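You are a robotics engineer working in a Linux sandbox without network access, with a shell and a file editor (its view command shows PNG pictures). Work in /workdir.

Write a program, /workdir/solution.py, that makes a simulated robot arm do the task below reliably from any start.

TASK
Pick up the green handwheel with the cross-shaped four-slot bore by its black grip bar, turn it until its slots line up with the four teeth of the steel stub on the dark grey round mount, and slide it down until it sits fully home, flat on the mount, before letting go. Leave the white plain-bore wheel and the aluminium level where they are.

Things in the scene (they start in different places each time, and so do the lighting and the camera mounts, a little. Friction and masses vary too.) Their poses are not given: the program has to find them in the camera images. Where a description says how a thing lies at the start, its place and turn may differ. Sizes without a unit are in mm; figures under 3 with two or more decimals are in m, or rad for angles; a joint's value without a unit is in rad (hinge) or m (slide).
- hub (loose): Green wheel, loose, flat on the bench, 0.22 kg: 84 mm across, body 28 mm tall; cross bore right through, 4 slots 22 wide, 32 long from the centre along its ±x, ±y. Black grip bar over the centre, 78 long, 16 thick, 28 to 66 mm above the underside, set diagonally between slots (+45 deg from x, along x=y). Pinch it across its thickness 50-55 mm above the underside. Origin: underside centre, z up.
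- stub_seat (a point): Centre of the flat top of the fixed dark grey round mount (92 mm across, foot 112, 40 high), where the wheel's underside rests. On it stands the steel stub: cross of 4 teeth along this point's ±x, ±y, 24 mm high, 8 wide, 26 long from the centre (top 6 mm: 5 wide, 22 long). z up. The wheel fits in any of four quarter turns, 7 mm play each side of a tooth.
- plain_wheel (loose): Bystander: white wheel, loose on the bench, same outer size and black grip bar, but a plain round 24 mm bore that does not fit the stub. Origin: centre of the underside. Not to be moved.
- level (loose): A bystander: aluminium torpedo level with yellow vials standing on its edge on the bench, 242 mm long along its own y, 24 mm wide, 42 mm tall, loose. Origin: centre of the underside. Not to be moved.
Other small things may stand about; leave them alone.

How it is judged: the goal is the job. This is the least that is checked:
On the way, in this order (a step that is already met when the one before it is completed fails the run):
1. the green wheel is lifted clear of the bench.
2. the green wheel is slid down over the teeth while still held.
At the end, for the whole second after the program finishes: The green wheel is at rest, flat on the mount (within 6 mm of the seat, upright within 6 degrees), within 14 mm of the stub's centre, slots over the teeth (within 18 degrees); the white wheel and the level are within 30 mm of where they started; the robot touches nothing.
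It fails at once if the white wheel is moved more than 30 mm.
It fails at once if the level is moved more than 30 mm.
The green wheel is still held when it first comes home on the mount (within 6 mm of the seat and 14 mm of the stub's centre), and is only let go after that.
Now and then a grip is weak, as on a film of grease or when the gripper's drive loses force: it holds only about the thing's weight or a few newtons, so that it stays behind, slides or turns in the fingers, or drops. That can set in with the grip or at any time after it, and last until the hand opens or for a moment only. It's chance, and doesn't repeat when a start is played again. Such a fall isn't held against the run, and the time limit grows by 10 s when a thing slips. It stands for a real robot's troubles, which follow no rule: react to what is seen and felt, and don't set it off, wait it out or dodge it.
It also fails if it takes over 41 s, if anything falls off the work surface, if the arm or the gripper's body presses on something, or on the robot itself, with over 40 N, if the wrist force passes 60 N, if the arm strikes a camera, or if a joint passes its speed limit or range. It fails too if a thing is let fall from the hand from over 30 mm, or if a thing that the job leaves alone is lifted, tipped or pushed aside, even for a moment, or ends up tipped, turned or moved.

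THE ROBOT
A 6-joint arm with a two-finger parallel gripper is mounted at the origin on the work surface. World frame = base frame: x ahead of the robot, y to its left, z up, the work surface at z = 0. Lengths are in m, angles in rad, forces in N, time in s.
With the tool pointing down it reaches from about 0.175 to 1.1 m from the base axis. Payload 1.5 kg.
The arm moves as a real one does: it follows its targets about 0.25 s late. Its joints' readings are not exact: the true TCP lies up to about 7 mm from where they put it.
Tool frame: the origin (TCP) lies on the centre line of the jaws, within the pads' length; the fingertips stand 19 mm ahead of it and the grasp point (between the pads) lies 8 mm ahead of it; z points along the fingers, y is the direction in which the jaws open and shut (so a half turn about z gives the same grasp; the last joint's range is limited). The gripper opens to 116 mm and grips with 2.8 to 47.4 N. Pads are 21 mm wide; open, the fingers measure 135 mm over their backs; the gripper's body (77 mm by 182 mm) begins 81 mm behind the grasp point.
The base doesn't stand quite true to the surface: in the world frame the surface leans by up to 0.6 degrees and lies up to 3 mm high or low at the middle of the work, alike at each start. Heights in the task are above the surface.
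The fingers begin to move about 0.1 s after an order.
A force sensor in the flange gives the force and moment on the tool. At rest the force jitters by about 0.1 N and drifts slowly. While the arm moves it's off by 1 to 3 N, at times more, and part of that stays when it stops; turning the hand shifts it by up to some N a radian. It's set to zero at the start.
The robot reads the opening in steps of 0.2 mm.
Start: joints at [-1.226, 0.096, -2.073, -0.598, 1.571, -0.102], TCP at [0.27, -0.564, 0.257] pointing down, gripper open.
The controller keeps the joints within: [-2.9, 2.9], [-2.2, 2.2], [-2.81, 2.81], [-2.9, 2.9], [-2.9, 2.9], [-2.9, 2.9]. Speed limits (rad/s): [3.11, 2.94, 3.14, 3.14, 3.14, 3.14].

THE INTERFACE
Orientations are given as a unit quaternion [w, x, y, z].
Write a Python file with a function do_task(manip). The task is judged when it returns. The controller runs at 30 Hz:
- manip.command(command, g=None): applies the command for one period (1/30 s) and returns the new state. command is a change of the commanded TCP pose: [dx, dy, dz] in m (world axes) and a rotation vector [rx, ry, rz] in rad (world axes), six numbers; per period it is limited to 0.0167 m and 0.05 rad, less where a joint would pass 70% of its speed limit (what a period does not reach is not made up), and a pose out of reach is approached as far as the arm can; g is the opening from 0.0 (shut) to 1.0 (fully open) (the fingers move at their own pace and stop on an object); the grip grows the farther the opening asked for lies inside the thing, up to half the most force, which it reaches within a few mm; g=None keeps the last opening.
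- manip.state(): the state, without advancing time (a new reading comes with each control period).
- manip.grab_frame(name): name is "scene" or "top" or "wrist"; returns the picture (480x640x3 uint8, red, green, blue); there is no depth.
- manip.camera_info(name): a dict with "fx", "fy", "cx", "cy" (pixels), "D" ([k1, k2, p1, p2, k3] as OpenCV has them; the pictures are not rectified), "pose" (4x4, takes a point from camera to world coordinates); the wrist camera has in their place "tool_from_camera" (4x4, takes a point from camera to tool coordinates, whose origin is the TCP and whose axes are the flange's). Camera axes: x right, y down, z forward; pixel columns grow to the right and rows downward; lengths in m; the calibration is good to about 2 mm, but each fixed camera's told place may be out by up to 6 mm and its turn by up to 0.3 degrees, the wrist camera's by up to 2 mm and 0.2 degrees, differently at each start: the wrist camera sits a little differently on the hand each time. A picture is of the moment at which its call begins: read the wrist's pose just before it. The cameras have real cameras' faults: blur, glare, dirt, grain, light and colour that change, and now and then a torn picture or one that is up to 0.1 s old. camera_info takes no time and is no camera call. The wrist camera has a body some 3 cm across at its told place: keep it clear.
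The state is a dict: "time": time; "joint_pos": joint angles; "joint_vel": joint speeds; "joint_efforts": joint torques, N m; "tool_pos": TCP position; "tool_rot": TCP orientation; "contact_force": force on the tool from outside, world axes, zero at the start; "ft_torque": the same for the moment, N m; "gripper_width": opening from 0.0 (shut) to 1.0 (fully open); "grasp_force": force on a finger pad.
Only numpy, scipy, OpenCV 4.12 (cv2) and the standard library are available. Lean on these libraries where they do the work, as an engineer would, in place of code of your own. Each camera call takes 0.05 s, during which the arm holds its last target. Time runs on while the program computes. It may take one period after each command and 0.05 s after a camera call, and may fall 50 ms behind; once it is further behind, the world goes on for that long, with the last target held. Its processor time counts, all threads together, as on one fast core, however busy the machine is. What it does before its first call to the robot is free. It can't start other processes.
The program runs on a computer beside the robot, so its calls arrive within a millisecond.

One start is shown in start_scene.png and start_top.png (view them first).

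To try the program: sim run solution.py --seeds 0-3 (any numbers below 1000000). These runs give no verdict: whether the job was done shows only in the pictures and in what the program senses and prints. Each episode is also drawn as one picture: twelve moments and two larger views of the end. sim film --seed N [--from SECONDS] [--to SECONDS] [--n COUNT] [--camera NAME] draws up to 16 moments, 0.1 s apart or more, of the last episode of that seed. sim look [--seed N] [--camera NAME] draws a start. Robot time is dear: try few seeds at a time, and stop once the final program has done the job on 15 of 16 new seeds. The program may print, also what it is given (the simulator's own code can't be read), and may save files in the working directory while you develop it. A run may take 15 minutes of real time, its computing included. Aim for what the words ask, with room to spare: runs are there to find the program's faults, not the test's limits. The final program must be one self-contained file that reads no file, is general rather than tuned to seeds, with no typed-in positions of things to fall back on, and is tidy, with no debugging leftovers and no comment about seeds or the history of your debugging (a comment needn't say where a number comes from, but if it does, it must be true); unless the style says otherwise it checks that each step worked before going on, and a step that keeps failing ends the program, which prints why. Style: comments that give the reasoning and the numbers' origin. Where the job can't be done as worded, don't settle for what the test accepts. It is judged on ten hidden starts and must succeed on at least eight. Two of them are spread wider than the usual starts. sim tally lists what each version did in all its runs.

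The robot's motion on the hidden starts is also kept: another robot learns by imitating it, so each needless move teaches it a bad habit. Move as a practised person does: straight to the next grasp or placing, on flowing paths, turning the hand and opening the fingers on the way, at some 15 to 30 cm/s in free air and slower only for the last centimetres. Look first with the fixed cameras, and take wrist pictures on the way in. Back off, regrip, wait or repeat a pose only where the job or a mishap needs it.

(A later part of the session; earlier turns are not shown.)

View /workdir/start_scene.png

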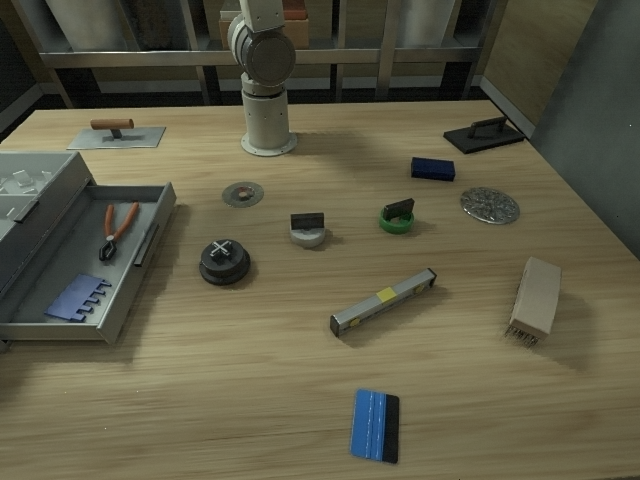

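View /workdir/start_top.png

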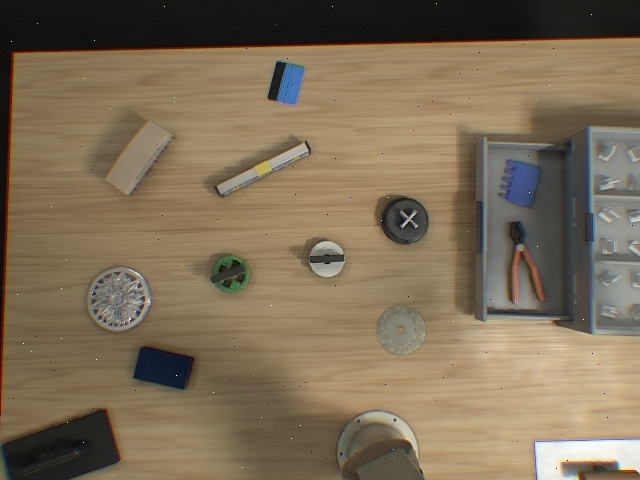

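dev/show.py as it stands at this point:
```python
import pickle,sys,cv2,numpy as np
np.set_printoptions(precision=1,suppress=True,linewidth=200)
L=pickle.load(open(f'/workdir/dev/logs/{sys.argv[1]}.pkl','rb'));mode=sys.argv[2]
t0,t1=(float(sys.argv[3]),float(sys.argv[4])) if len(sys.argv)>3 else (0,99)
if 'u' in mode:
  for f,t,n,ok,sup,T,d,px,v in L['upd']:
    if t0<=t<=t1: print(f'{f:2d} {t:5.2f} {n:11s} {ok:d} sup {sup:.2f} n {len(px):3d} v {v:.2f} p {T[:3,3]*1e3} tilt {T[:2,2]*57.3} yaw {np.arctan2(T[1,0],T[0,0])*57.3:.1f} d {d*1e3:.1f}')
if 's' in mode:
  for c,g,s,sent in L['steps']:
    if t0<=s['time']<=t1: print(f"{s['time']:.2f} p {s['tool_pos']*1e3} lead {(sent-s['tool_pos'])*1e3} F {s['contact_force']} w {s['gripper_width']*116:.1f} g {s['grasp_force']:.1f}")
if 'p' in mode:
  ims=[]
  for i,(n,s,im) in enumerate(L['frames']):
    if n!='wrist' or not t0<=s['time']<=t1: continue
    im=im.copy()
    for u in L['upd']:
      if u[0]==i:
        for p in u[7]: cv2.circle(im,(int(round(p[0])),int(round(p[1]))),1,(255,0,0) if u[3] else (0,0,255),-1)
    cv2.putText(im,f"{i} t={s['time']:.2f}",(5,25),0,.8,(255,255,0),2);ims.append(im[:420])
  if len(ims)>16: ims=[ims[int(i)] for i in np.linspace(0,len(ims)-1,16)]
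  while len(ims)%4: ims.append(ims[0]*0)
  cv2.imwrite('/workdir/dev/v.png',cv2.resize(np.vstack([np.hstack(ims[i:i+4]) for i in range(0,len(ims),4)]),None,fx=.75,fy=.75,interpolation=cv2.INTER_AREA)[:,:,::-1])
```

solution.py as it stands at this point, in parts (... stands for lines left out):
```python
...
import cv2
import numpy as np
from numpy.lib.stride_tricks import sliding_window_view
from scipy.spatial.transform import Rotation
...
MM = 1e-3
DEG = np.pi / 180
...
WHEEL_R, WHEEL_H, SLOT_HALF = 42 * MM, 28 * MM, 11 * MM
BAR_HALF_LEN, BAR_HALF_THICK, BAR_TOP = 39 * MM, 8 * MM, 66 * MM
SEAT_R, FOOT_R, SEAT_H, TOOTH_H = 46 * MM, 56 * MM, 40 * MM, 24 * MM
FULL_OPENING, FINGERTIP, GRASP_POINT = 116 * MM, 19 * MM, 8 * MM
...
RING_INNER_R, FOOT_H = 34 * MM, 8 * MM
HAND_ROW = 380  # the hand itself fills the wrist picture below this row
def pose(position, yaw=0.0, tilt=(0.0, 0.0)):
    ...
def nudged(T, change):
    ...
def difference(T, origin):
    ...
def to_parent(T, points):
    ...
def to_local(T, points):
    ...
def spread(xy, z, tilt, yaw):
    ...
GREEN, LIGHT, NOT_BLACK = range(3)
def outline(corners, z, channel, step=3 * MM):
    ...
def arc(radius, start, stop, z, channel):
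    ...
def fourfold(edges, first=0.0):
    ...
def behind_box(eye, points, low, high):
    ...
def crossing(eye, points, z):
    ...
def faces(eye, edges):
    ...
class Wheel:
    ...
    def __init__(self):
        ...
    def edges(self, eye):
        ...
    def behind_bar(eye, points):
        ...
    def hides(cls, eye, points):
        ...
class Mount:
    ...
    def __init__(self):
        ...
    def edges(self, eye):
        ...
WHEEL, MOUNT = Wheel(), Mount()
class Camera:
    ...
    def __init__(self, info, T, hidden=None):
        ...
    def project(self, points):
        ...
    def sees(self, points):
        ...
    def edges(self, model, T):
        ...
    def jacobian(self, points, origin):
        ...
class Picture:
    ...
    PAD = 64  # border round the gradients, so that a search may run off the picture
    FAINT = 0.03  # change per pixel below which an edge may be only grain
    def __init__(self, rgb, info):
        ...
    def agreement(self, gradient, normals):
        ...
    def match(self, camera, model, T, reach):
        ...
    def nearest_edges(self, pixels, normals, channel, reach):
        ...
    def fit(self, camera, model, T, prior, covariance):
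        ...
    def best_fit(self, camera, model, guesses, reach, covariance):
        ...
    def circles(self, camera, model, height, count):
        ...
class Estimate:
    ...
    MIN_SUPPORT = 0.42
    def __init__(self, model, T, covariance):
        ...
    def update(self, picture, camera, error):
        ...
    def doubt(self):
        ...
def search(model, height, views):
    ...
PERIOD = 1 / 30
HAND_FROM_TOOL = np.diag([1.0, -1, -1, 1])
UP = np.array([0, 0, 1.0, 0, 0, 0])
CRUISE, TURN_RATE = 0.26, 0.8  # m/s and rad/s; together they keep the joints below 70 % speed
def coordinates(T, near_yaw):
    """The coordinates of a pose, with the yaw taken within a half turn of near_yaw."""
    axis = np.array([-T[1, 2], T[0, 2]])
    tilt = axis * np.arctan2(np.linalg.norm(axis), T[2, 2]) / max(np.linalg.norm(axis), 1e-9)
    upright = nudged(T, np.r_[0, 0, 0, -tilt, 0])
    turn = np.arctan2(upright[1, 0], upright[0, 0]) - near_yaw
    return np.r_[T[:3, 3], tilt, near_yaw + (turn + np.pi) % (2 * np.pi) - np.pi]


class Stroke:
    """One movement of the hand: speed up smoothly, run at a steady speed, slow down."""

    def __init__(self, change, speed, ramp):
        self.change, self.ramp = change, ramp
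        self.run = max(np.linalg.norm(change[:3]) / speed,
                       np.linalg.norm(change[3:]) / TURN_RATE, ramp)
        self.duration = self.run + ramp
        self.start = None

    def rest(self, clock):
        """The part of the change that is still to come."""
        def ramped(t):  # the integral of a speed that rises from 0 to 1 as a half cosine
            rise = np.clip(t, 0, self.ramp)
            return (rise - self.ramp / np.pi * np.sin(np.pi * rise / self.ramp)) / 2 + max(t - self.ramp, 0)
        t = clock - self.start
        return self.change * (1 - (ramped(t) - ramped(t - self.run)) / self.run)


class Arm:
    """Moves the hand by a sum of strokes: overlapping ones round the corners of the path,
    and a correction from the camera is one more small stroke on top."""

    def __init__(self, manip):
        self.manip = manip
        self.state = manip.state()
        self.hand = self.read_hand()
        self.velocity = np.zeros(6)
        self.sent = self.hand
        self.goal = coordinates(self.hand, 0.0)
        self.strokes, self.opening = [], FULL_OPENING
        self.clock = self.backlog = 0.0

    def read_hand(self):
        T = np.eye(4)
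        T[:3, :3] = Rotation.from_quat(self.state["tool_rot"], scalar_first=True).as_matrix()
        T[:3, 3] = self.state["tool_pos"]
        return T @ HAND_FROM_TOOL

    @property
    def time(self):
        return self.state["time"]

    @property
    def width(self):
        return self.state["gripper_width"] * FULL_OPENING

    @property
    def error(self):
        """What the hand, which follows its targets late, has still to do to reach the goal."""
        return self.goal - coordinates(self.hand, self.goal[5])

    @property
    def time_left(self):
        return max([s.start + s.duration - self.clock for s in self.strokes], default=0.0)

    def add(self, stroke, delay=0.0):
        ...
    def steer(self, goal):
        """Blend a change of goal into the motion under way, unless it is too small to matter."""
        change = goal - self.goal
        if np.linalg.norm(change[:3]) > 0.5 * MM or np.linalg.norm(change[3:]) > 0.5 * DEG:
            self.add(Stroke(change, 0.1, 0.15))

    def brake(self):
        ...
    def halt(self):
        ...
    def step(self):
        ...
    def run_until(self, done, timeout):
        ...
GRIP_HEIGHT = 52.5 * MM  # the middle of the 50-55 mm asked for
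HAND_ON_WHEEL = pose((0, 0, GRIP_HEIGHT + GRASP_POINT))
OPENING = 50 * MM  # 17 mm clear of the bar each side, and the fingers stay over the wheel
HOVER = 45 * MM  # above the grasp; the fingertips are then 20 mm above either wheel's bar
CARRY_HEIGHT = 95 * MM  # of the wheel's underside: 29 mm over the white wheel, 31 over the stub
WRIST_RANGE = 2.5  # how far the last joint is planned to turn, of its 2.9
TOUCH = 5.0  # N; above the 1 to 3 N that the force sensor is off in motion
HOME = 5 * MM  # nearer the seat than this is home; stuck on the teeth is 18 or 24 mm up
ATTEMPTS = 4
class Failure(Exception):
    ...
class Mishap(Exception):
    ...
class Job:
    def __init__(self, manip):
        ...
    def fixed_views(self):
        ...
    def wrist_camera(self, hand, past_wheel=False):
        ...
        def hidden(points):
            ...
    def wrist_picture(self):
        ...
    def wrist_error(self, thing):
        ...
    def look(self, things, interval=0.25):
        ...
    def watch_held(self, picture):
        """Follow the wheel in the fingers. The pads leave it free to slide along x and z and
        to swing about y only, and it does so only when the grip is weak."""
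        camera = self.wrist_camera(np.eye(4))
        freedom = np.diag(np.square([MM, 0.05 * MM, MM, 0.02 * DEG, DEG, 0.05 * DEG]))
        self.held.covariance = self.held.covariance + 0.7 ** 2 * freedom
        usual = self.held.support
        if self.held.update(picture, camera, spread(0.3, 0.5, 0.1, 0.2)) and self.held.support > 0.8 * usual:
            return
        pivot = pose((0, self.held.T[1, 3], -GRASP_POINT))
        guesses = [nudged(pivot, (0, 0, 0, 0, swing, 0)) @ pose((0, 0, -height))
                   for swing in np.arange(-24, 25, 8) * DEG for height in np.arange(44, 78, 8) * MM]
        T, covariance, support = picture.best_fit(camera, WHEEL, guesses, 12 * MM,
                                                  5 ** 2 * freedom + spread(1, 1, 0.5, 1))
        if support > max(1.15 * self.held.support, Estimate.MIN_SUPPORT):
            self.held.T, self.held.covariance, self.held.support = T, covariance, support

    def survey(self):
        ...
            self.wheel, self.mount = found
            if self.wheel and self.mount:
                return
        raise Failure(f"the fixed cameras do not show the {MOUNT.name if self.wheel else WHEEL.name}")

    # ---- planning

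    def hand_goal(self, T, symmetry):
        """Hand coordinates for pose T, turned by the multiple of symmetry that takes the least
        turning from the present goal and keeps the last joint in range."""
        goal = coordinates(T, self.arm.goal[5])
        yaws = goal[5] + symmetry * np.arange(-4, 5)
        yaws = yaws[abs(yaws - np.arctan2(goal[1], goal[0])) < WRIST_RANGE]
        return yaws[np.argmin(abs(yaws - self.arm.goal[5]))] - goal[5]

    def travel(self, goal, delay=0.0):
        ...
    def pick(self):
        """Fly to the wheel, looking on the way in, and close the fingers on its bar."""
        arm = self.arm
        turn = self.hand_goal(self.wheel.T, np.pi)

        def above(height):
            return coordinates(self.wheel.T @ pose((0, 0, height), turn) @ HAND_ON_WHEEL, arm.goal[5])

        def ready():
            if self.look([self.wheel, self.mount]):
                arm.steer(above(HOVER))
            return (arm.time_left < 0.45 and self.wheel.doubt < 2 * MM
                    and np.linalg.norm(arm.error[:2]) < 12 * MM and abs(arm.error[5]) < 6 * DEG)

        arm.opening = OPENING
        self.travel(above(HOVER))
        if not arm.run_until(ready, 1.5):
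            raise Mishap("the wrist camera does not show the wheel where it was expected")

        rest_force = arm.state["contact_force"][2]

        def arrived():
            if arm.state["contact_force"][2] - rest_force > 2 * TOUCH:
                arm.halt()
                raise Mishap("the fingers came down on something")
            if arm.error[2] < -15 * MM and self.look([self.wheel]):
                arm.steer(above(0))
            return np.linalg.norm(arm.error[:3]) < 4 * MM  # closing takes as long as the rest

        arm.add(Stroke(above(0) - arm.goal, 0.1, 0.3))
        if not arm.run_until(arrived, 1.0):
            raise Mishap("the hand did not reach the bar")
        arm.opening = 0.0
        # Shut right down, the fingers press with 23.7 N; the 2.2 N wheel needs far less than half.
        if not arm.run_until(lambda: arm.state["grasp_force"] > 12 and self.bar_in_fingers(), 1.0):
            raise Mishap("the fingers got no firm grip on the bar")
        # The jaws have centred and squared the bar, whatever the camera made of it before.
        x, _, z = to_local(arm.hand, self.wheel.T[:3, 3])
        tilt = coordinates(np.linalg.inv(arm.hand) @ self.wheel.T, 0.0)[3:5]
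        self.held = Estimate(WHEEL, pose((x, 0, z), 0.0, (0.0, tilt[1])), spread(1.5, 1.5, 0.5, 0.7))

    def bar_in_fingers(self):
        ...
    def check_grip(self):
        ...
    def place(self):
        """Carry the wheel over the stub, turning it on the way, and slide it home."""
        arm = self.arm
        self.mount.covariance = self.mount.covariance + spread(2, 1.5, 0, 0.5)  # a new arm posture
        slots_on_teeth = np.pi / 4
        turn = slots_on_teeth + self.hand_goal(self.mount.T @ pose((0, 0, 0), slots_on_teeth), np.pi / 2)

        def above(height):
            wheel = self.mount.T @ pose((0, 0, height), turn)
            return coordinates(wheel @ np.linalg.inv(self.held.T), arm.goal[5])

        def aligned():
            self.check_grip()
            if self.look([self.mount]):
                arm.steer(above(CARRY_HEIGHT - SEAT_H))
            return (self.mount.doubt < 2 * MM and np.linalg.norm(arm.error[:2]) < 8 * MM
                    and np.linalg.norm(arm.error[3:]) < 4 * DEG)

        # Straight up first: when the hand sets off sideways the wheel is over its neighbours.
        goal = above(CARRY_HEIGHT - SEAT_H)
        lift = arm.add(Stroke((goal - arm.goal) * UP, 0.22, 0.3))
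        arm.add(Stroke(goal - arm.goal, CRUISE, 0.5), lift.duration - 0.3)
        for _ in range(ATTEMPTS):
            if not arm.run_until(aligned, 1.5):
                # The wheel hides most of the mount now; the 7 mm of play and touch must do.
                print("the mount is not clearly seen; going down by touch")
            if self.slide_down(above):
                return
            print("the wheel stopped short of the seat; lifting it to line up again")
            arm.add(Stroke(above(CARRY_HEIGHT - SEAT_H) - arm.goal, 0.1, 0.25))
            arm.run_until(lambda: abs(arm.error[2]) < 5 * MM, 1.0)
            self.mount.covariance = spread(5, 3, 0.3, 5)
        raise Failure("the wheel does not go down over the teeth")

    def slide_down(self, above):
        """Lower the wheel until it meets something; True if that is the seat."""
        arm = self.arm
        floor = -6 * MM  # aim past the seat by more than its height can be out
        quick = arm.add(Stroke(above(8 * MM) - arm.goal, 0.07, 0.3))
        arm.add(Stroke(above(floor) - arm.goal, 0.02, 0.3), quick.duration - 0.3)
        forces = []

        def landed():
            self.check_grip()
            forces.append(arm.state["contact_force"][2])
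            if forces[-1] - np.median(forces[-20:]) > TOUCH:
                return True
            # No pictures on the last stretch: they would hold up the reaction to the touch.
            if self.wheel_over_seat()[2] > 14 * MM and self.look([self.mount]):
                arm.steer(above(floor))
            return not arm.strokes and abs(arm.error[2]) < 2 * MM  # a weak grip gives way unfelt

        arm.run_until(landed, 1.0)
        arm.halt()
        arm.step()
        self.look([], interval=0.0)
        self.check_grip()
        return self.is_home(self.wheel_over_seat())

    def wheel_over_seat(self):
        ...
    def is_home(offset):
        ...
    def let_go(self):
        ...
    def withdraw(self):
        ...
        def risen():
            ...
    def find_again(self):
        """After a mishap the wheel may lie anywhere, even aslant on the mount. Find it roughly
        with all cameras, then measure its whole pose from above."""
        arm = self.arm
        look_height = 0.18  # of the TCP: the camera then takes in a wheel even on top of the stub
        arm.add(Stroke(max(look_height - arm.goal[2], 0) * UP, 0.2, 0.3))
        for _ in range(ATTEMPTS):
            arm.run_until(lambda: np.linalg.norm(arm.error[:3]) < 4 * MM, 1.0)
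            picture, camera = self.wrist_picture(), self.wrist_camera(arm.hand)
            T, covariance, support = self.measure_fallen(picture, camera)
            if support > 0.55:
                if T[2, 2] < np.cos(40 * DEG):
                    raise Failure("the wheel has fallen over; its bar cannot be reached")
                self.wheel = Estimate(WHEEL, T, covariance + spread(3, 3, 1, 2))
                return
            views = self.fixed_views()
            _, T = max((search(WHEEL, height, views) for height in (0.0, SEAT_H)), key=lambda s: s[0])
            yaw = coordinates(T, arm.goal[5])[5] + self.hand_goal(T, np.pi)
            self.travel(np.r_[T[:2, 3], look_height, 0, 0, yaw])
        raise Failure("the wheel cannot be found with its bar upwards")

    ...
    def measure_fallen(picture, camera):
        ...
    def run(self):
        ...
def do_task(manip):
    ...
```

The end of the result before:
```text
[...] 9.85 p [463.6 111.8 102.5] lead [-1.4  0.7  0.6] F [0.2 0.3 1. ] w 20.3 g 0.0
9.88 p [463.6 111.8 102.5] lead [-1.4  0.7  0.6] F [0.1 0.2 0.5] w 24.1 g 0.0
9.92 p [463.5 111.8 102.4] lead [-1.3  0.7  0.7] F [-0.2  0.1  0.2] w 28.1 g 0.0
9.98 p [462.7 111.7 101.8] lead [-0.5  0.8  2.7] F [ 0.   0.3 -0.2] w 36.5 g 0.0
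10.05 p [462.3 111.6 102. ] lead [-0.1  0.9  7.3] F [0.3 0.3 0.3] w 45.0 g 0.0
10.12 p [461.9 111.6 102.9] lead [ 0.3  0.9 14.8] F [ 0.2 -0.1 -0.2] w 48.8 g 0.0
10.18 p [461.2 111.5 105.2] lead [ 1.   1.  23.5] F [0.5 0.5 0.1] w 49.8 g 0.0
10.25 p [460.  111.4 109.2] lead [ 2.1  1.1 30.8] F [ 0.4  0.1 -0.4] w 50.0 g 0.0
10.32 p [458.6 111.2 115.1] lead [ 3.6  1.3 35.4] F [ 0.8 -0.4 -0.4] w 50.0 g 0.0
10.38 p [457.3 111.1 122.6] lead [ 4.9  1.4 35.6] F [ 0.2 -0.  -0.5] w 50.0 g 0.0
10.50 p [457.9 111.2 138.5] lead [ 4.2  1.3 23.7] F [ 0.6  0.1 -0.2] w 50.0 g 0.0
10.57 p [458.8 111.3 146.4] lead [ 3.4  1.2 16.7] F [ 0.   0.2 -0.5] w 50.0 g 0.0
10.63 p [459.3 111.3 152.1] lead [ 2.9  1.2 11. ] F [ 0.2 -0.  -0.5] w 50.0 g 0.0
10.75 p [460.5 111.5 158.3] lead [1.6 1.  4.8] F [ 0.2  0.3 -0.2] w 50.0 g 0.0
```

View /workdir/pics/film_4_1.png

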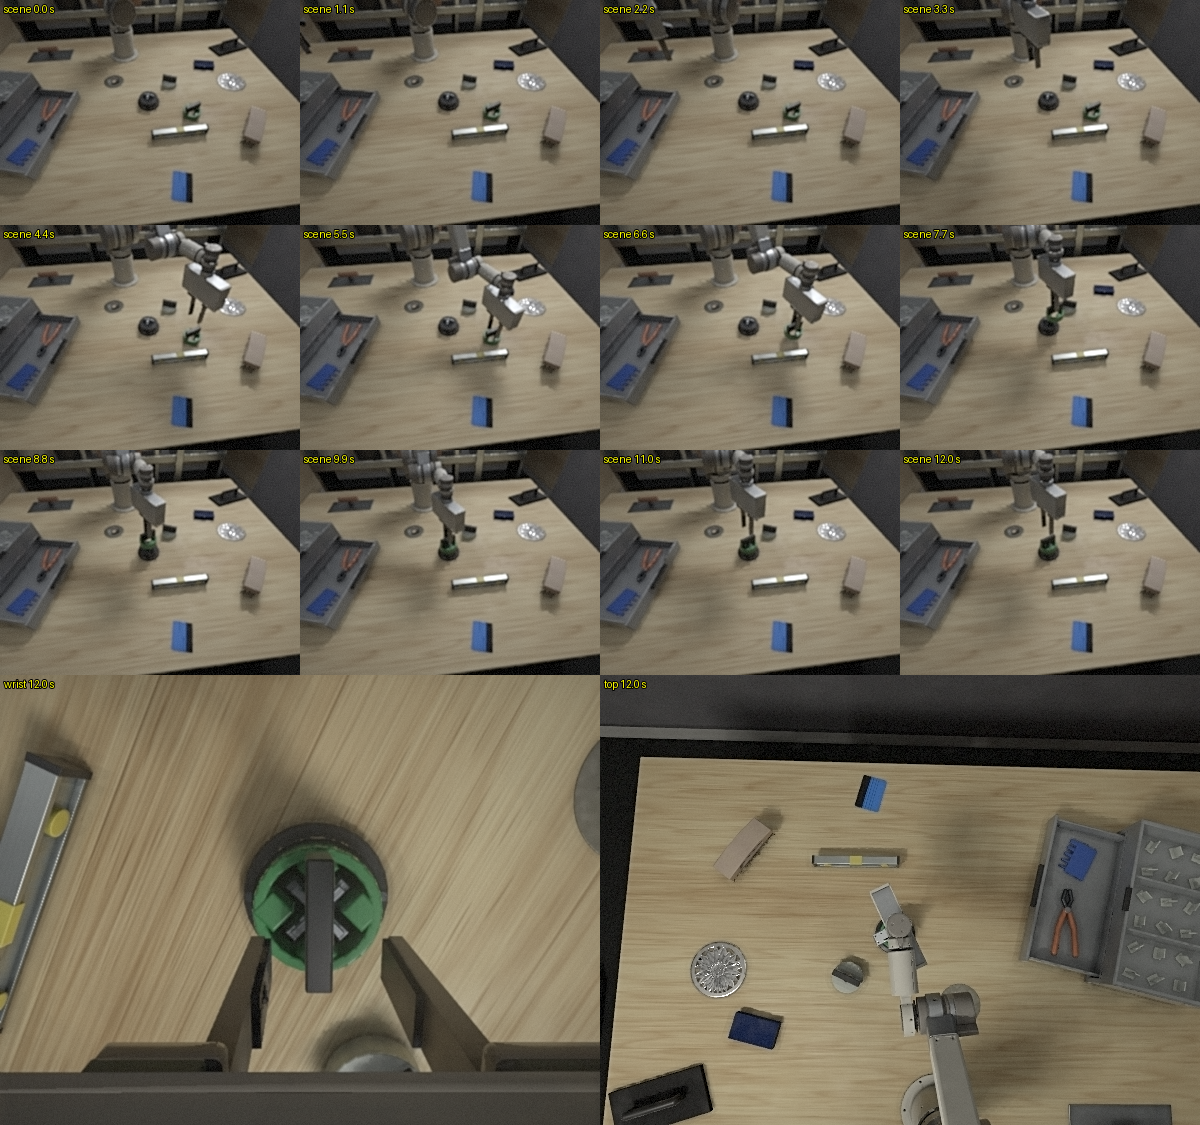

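```bash
cd /workdir; cat dev/vision.py dev/task.py > solution.py; python3 - <<'E'
s=open('solution.py').read()
def rep(a,b):
    global s
    assert s.count(a)==1,(s.count(a),a); s=s.replace(a,b)
rep('''    @property
    def time_left(self):
        return max([s.start + s.duration - self.clock for s in self.strokes], default=0.0)
''','''    def nearly_sent(self, across, down, turn):
        """Whether the targets are this near the goal. The hand follows the same path later,
        so this is the moment to add the next stroke if the two are to flow together."""
        rest = self.goal - coordinates(self.sent, self.goal[5])
        return (np.linalg.norm(rest[:2]) < across and abs(rest[2]) < down
                and np.linalg.norm(rest[3:]) < turn)
''')
rep('''            return (arm.time_left < 0.45 and self.wheel.doubt < 2 * MM
                    and np.linalg.norm(arm.error[:2]) < 12 * MM and abs(arm.error[5]) < 6 * DEG)
''','''            return self.wheel.doubt < 3 * MM and arm.nearly_sent(8 * MM, 20 * MM, 4 * DEG)
''')
rep('''            return (self.mount.doubt < 2 * MM and np.linalg.norm(arm.error[:2]) < 8 * MM
                    and np.linalg.norm(arm.error[3:]) < 4 * DEG)
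''','''            # The hand is slow enough for a sharper look before the wheel reaches the teeth.
            return self.mount.doubt < 3 * MM and arm.nearly_sent(6 * MM, 5 * MM, 2 * DEG)
''')
rep("> 0.5 * MM or","> 0.8 * MM or")
rep("self.held.covariance + 0.7 ** 2 * freedom","self.held.covariance + freedom")
rep("[MM, 0.05 * MM, MM, 0.02 * DEG, DEG, 0.05 * DEG]","[MM, 0.05 * MM, 1.5 * MM, 0.02 * DEG, 0.7 * DEG, 0.05 * DEG]")
rep('''    def hand_goal(self, T, symmetry):
        """Hand coordinates for pose T, turned by the multiple of symmetry that takes the least
        turning from the present goal and keeps the last joint in range."""''','''    def least_turn(self, T, symmetry):
        """The multiple of symmetry to add to T's yaw so that the hand has the least turning to
        do, with the last joint (the bearing from the base less the yaw) in range."""''')
s=s.replace("self.hand_goal(","self.least_turn(")
rep("arm.add(Stroke(above(0) - arm.goal, 0.1, 0.3))","arm.add(Stroke(above(0) - arm.goal, 0.11, 0.3))")
rep("return np.linalg.norm(arm.error[:3]) < 4 * MM  # closing takes as long as the rest","return np.linalg.norm(arm.error[:3]) < 8 * MM  # the fingers take 0.4 s to close")
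rep("above(8 * MM) - arm.goal, 0.07, 0.3","above(8 * MM) - arm.goal, 0.06, 0.3")
rep("np.cos(40 * DEG)","np.cos(35 * DEG)")
open('solution.py','w').write(s)
E
cat solution.py dev/tail.py > dev/run.py; sim run dev/run.py --seeds 5,9,11,37 || sim run dev/run.py --seeds 8-11
```

```text
seed 5: ran (10.69 s, 0.21 s of it while the program computed)
  peaks (forces smoothed over 0.04 s; joint_speed as a share of its limit): {'wrist_N': 10.77, 'joint_speed': 0.37}
  printed:
      survey 0.00-0.00 wheel [535.  77.   0.   0.   0.  16.] mount [ 679. -135.   41.]
      pick 0.00-4.53 held [ -0.8   0.  -62.2  -0.    0.2   0. ] F 23.7
      slide_down 6.53-8.31 offset [ 0.6 -1.1 -2.4  0.  -0.2 45.3] held [ -1.3  -0.8 -59.    0.    0.6  -0.5] F 23.8
      withdraw 8.56-9.39 offset [ 0.3 -0.6 -2.4  0.6  0.3 45.7]
    done: the green wheel is home on the mount
    log 2
seed 9: ran (11.19 s, 0.23 s of it while the program computed)
  peaks (forces smoothed over 0.04 s; joint_speed as a share of its limit): {'wrist_N': 5.92, 'joint_speed': 0.22}
  printed:
      survey 0.00-0.00 wheel [577. 191.   0.   0.  -0. 167.] mount [ 503. -125.   41.]
      pick 0.00-5.03 held [  0.1   0.  -61.8  -0.    0.2   0. ] F 23.7
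      slide_down 7.03-8.78 offset [  0.5  -0.4  -1.2   0.    0.1 -44.8] held [ -0.9  -1.3 -60.   -0.2   0.9  -0.1] F 23.7
      withdraw 9.03-9.89 offset [  0.2  -0.4  -1.3   0.1   0.3 -44.6]
    done: the green wheel is home on the mount
    log 4
seed 11: ran (10.73 s, 0.2 s of it while the program computed)
  peaks (forces smoothed over 0.04 s; joint_speed as a share of its limit): {'wrist_N': 2.6, 'joint_speed': 0.38}
  printed:
      survey 0.00-0.00 wheel [475. 109.  -0.  -0.  -0.  13.] mount [ 573. -158.   41.]
      pick 0.00-4.57 held [  0.4   0.  -61.3  -0.    0.1   0. ] F 23.7
      slide_down 6.47-8.35 offset [-0.2 -0.8 -4.1  0.1 -0.3 45.3] held [  0.8  -1.2 -60.3  -0.1   0.3  -0.2] F 23.7
      withdraw 8.60-9.43 offset [-0.3 -0.7 -4.   0.1  0.2 45.4]
    done: the green wheel is home on the mount
    log 1
seed 37: ran (12.52 s, 0.2 s of it while the program computed)
  peaks (forces smoothed over 0.04 s; joint_speed as a share of its limit): {'wrist_N': 8.2, 'joint_speed': 0.32}
  printed:
      survey 0.00-0.00 wheel [347. 268.  -1.   0.   0.  79.] mount [ 662. -133.   40.]
      pick 0.00-5.18 held [ -0.2   0.  -61.3  -0.    0.    0. ] F 23.7
      slide_down 8.22-10.13 offset [  -1.6   -0.9   -3.9   -0.2    0.3 -134.8] held [  0.4  -0.2 -59.2  -0.4  -0.3  -0.1] F 23.7
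      withdraw 10.38-11.22 offset [  -1.6   -0.8   -3.7    0.3    0.1 -134.8]
    done: the green wheel is home on the mount
    log 3
seed 5 drawn, picture: /workdir/pics/film_8_5.png
seed 9 drawn, picture: /workdir/pics/film_8_9.png
seed 11 drawn, picture: /workdir/pics/film_8_11.png
seed 37 drawn, picture: /workdir/pics/film_8_37.png
4 run
```

```bash
cd /workdir; python3 dev/show.py 1 up 2 10; python3 dev/show.py 1 s 7.6 8.6;  python3 dev/show.py 3 u 6 12
```

View /workdir/dev/v.png

```text
 3  2.42 green wheel 1 sup 0.64 n  93 v 0.27 p [477.3 108.9  -3.5] tilt [ 0. -0.] yaw 13.4 d 4.7
 4  2.67 green wheel 1 sup 0.71 n 167 v 0.24 p [477.3 109.7  -6.6] tilt [ 0.1 -0.1] yaw 12.8 d 4.0
 5  2.92 green wheel 1 sup 0.76 n 179 v 0.29 p [477.  109.6  -7.4] tilt [ 0.1 -0.1] yaw 12.6 d 2.9
 6  3.17 green wheel 1 sup 0.82 n 197 v 0.30 p [476.6 109.5  -7.6] tilt [ 0.2 -0.1] yaw 12.6 d 2.4
 7  3.42 green wheel 1 sup 0.81 n 205 v 0.21 p [476.4 109.3  -7.7] tilt [ 0.2 -0.1] yaw 12.5 d 1.8
 8  3.67 green wheel 1 sup 0.81 n 196 v 0.12 p [476.2 108.5  -7.4] tilt [ 0.3 -0. ] yaw 12.4 d 1.0
 9  3.92 green wheel 1 sup 0.79 n 180 v 0.10 p [475.9 108.2  -7.1] tilt [0.4 0. ] yaw 12.3 d 0.8
10  4.57 held        1 sup 0.82 n 101 v 0.01 p [  0.3  -1.2 -60.9] tilt [0.5 0.1] yaw 0.0 d 0.4
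11  4.82 held        1 sup 0.83 n 101 v 0.00 p [  0.2  -1.2 -60.9] tilt [0.6 0.1] yaw -0.0 d 0.4
12  5.07 held        1 sup 0.80 n 101 v 0.15 p [  0.2  -1.2 -60.9] tilt [0.6 0.1] yaw -0.0 d 0.4
13  5.32 held        1 sup 0.84 n 101 v 0.18 p [  0.3  -1.2 -60.9] tilt [0.6 0.1] yaw -0.1 d 0.4
14  5.57 held        1 sup 0.83 n 101 v 0.14 p [  0.3  -1.2 -61. ] tilt [0.6 0.1] yaw -0.1 d 0.4
15  5.82 held        1 sup 0.81 n 101 v 0.23 p [  0.3  -1.2 -61. ] tilt [0.6 0.1] yaw -0.1 d 0.4
15  5.82 mount       1 sup 0.85 n  46 v 0.23 p [ 573.1 -159.8   39.2] tilt [-0.1  0.1] yaw 9.2 d 3.0
16  6.07 held        1 sup 0.81 n 101 v 0.25 p [  0.3  -1.2 -60.9] tilt [0.6 0.1] yaw -0.1 d 0.4
16  6.07 mount       1 sup 0.63 n 179 v 0.25 p [ 572.9 -159.7   38.3] tilt [-0.   0.1] yaw 9.6 d 2.6
17  6.32 held        1 sup 0.81 n 101 v 0.26 p [  0.4  -1.2 -60.6] tilt [0.6 0.1] yaw -0.1 d 0.4
17  6.32 mount       1 sup 0.54 n 137 v 0.26 p [ 573.6 -160.3   37. ] tilt [-0.1 -0.1] yaw 9.5 d 2.4
18  6.57 held        1 sup 0.79 n 101 v 0.18 p [  0.4  -1.2 -60.5] tilt [0.6 0.1] yaw -0.1 d 0.4
18  6.57 mount       1 sup 0.77 n  45 v 0.18 p [ 573.8 -160.4   36.8] tilt [-0.1 -0.1] yaw 9.5 d 2.2
19  6.82 held        1 sup 0.77 n 101 v 0.06 p [  0.3  -1.2 -60.8] tilt [0.6 0.1] yaw -0.2 d 0.4
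19  6.82 mount       1 sup 0.78 n  63 v 0.06 p [ 573.3 -159.1   37.1] tilt [-0.  -0.1] yaw 9.3 d 1.2
20  7.07 held        1 sup 0.77 n 101 v 0.05 p [  0.5  -1.2 -60.9] tilt [0.4 0.1] yaw -0.1 d 0.4
20  7.07 mount       1 sup 0.75 n  73 v 0.05 p [ 573.3 -158.    37.3] tilt [ 0. -0.] yaw 9.1 d 0.9
21  7.32 held        1 sup 0.74 n 101 v 0.05 p [  0.5  -1.2 -60.8] tilt [0.4 0.1] yaw -0.2 d 0.4
21  7.32 mount       1 sup 0.75 n  83 v 0.05 p [ 573.5 -157.6   37.5] tilt [ 0.1 -0. ] yaw 8.9 d 0.7
22  7.57 held        1 sup 0.71 n 101 v 0.06 p [  0.6  -1.2 -60.7] tilt [0.4 0.1] yaw -0.2 d 0.4
22  7.57 mount       1 sup 0.84 n  79 v 0.06 p [ 573.6 -157.4   37.7] tilt [ 0.2 -0. ] yaw 8.7 d 0.7
23  8.35 held        1 sup 0.70 n 101 v 0.01 p [  0.8  -1.2 -60.3] tilt [0.3 0.1] yaw -0.2 d 0.4
24  9.10 green wheel 1 sup 0.72 n 177 v 0.13 p [ 573.4 -158.2   33.6] tilt [ 0.4 -0.2] yaw 54.2 d 1.0
25  9.35 green wheel 1 sup 0.73 n 193 v 0.09 p [ 573.4 -158.1   33.7] tilt [ 0.4 -0.1] yaw 54.2 d 0.8
7.65 p [ 572.4 -160.1  109.2] lead [-0.5  1.9 -7.6] F [ 3.1  3.5 -1.3] w 16.0 g 23.7
7.68 p [ 572.1 -160.1  107.9] lead [-0.3  1.9 -7.2] F [ 2.8  3.4 -1.3] w 16.0 g 23.7
7.72 p [ 572.  -160.1  106.8] lead [-0.2  1.8 -7. ] F [ 3.   3.8 -1.4] w 16.0 g 23.7
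7.75 p [ 571.9 -160.1  105.9] lead [-0.1  1.9 -6.9] F [ 3.   3.2 -1.2] w 16.0 g 23.7
7.78 p [ 571.9 -160.1  105.1] lead [-0.1  1.9 -7. ] F [ 3.3  3.3 -1.3] w 16.0 g 23.7
7.82 p [ 572.  -160.2  104.4] lead [-0.1  1.9 -7.1] F [ 3.1  3.3 -1.4] w 16.0 g 23.7
7.85 p [ 572.  -160.2  103.6] lead [-0.1  2.  -7. ] F [ 3.1  3.4 -1.6] w 16.0 g 23.7
7.88 p [ 572.  -160.2  102.8] lead [-0.1  2.  -6.9] F [ 2.9  3.4 -1.4] w 16.0 g 23.7
7.92 p [ 572.  -160.2  102. ] lead [-0.1  2.  -6.8] F [ 2.7  3.4 -1.8] w 16.0 g 23.7
7.95 p [ 571.9 -160.2  101.2] lead [-0.1  2.  -6.6] F [ 2.7  3.7 -1.4] w 16.0 g 23.7
7.98 p [ 571.9 -160.2  100.4] lead [-0.   2.  -6.4] F [ 2.8  3.6 -1.3] w 16.0 g 23.7
8.02 p [ 571.8 -160.2   99.5] lead [ 0.   2.  -6.1] F [ 2.7  3.4 -1.4] w 16.0 g 23.7
8.05 p [ 571.8 -160.2   98.7] lead [ 0.1  2.  -5.8] F [ 2.6  3.1 -1.5] w 16.0 g 23.7
8.08 p [ 571.7 -160.2   98. ] lead [ 0.1  1.9 -5.3] F [ 2.9  3.1 -1.4] w 16.0 g 23.7
8.12 p [ 571.7 -160.    97.2] lead [ 0.1  1.8 -4.8] F [ 3.   3.1 -1.1] w 16.0 g 23.7
8.15 p [ 571.8 -159.8   96.5] lead [ 0.1  1.6 -4.3] F [ 3.4  3.2 -1.5] w 16.0 g 23.7
8.18 p [ 571.8 -159.6   95.9] lead [ 0.1  1.3 -3.7] F [ 3.2  3.4 -1.4] w 16.0 g 23.7
8.22 p [ 571.8 -159.4   95.3] lead [ 0.   1.1 -3.1] F [ 3.   3.2 -1.2] w 16.0 g 23.7
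8.25 p [ 571.8 -159.2   94.8] lead [ 0.   1.  -2.6] F [ 2.9  3.1 -1.5] w 16.0 g 23.7
8.28 p [ 571.9 -159.    94.4] lead [-0.   0.8 -2.2] F [ 3.3  2.7 -1.1] w 16.0 g 23.7
8.32 p [ 571.9 -158.9   94.1] lead [-0.   0.7 -1.9] F [ 3.1  2.9 -1.2] w 16.0 g 23.7
8.35 p [ 571.9 -158.8   93.9] lead [-0.1  0.6  0.2] F [ 3.1  3.1 -1.6] w 16.0 g 23.7
8.43 p [ 572.1 -158.7   93.8] lead [-0.2  0.5  0.3] F [2.5 2.7 0.8] w 16.0 g 23.7
8.47 p [ 572.1 -158.8   93.8] lead [-0.2  0.5  0.3] F [2.9 3.2 0.9] w 16.0 g 23.7
8.50 p [ 572.1 -158.7   93.8] lead [-0.2  0.5  0.3] F [2.8 3.1 0.8] w 16.0 g 23.7
8.53 p [ 572.1 -158.7   93.8] lead [-0.2  0.5  0.3] F [2.9 3.2 0.3] w 17.3 g 0.0
8.57 p [ 572.1 -158.7   93.8] lead [-0.3  0.5  0.3] F [3.  3.  0.4] w 20.3 g 0.0
8.60 p [ 572.1 -158.7   93.8] lead [-0.3  0.5  0.3] F [2.8 3.  0.3] w 23.9 g 0.0
11  6.18 held        1 sup 0.83 n 105 v 0.14 p [  0.1  -0.2 -60.4] tilt [-0.3  0.4] yaw 0.0 d 0.4
12  6.43 held        1 sup 0.83 n 105 v 0.23 p [  0.1  -0.2 -60.4] tilt [-0.3  0.4] yaw 0.0 d 0.4
13  6.68 held        1 sup 0.83 n 105 v 0.25 p [  0.2  -0.2 -60.3] tilt [-0.3  0.4] yaw -0.0 d 0.4
14  6.93 held        1 sup 0.83 n 105 v 0.25 p [  0.2  -0.2 -60.2] tilt [-0.3  0.4] yaw -0.0 d 0.4
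15  7.18 held        1 sup 0.85 n 105 v 0.25 p [  0.1  -0.2 -60.3] tilt [-0.3  0.3] yaw -0.0 d 0.4
16  7.43 held        1 sup 0.81 n 105 v 0.25 p [  0.1  -0.2 -60.3] tilt [-0.2  0.3] yaw -0.0 d 0.4
17  7.68 held        1 sup 0.83 n 105 v 0.25 p [  0.2  -0.2 -60.3] tilt [-0.3  0.3] yaw -0.0 d 0.4
17  7.68 mount       1 sup 0.66 n  93 v 0.25 p [ 655.1 -140.    36.8] tilt [-0.   0.1] yaw 72.1 d 4.9
18  7.93 held        1 sup 0.80 n 105 v 0.23 p [  0.3  -0.2 -60. ] tilt [-0.3  0.4] yaw -0.0 d 0.4
18  7.93 mount       1 sup 0.76 n 182 v 0.23 p [ 655.1 -139.8   37.1] tilt [0.2 0.2] yaw 72.4 d 4.0
19  8.22 held        1 sup 0.79 n 104 v 0.09 p [  0.1  -0.2 -59.9] tilt [-0.2  0.4] yaw -0.0 d 0.4
19  8.22 mount       1 sup 0.84 n  80 v 0.09 p [ 654.4 -138.9   36.9] tilt [0.3 0.2] yaw 72.2 d 2.3
20  8.47 held        1 sup 0.81 n 104 v 0.02 p [  0.1  -0.2 -59.8] tilt [-0.2  0.4] yaw -0.0 d 0.4
20  8.47 mount       1 sup 0.85 n  69 v 0.02 p [ 653.6 -137.5   37. ] tilt [0.3 0.1] yaw 72.0 d 1.2
21  8.72 held        1 sup 0.80 n 104 v 0.04 p [  0.   -0.2 -59.8] tilt [-0.1  0.4] yaw -0.0 d 0.4
21  8.72 mount       1 sup 0.82 n  72 v 0.04 p [ 653.5 -137.2   37.1] tilt [0.3 0.1] yaw 72.0 d 0.9
22  8.97 held        1 sup 0.79 n 104 v 0.05 p [  0.1  -0.2 -59.7] tilt [-0.2  0.4] yaw -0.1 d 0.4
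22  8.97 mount       1 sup 0.83 n  69 v 0.05 p [ 653.5 -137.    37.1] tilt [0.3 0.1] yaw 71.8 d 0.7
23  9.22 held        1 sup 0.79 n 104 v 0.07 p [  0.2  -0.2 -59.6] tilt [-0.2  0.4] yaw -0.1 d 0.4
23  9.22 mount       1 sup 0.81 n  75 v 0.07 p [ 653.4 -137.    37.2] tilt [0.3 0. ] yaw 71.7 d 0.7
24 10.13 held        1 sup 0.75 n 104 v 0.01 p [  0.4  -0.2 -59.2] tilt [-0.3  0.4] yaw -0.1 d 0.4
25 10.88 green wheel 1 sup 0.67 n 180 v 0.13 p [ 653.6 -138.6   34.1] tilt [0.5 0.1] yaw -63.2 d 1.1
26 11.13 green wheel 1 sup 0.71 n 191 v 0.08 p [ 653.7 -138.7   33.5] tilt [0.6 0. ] yaw -63.1 d 0.8
```

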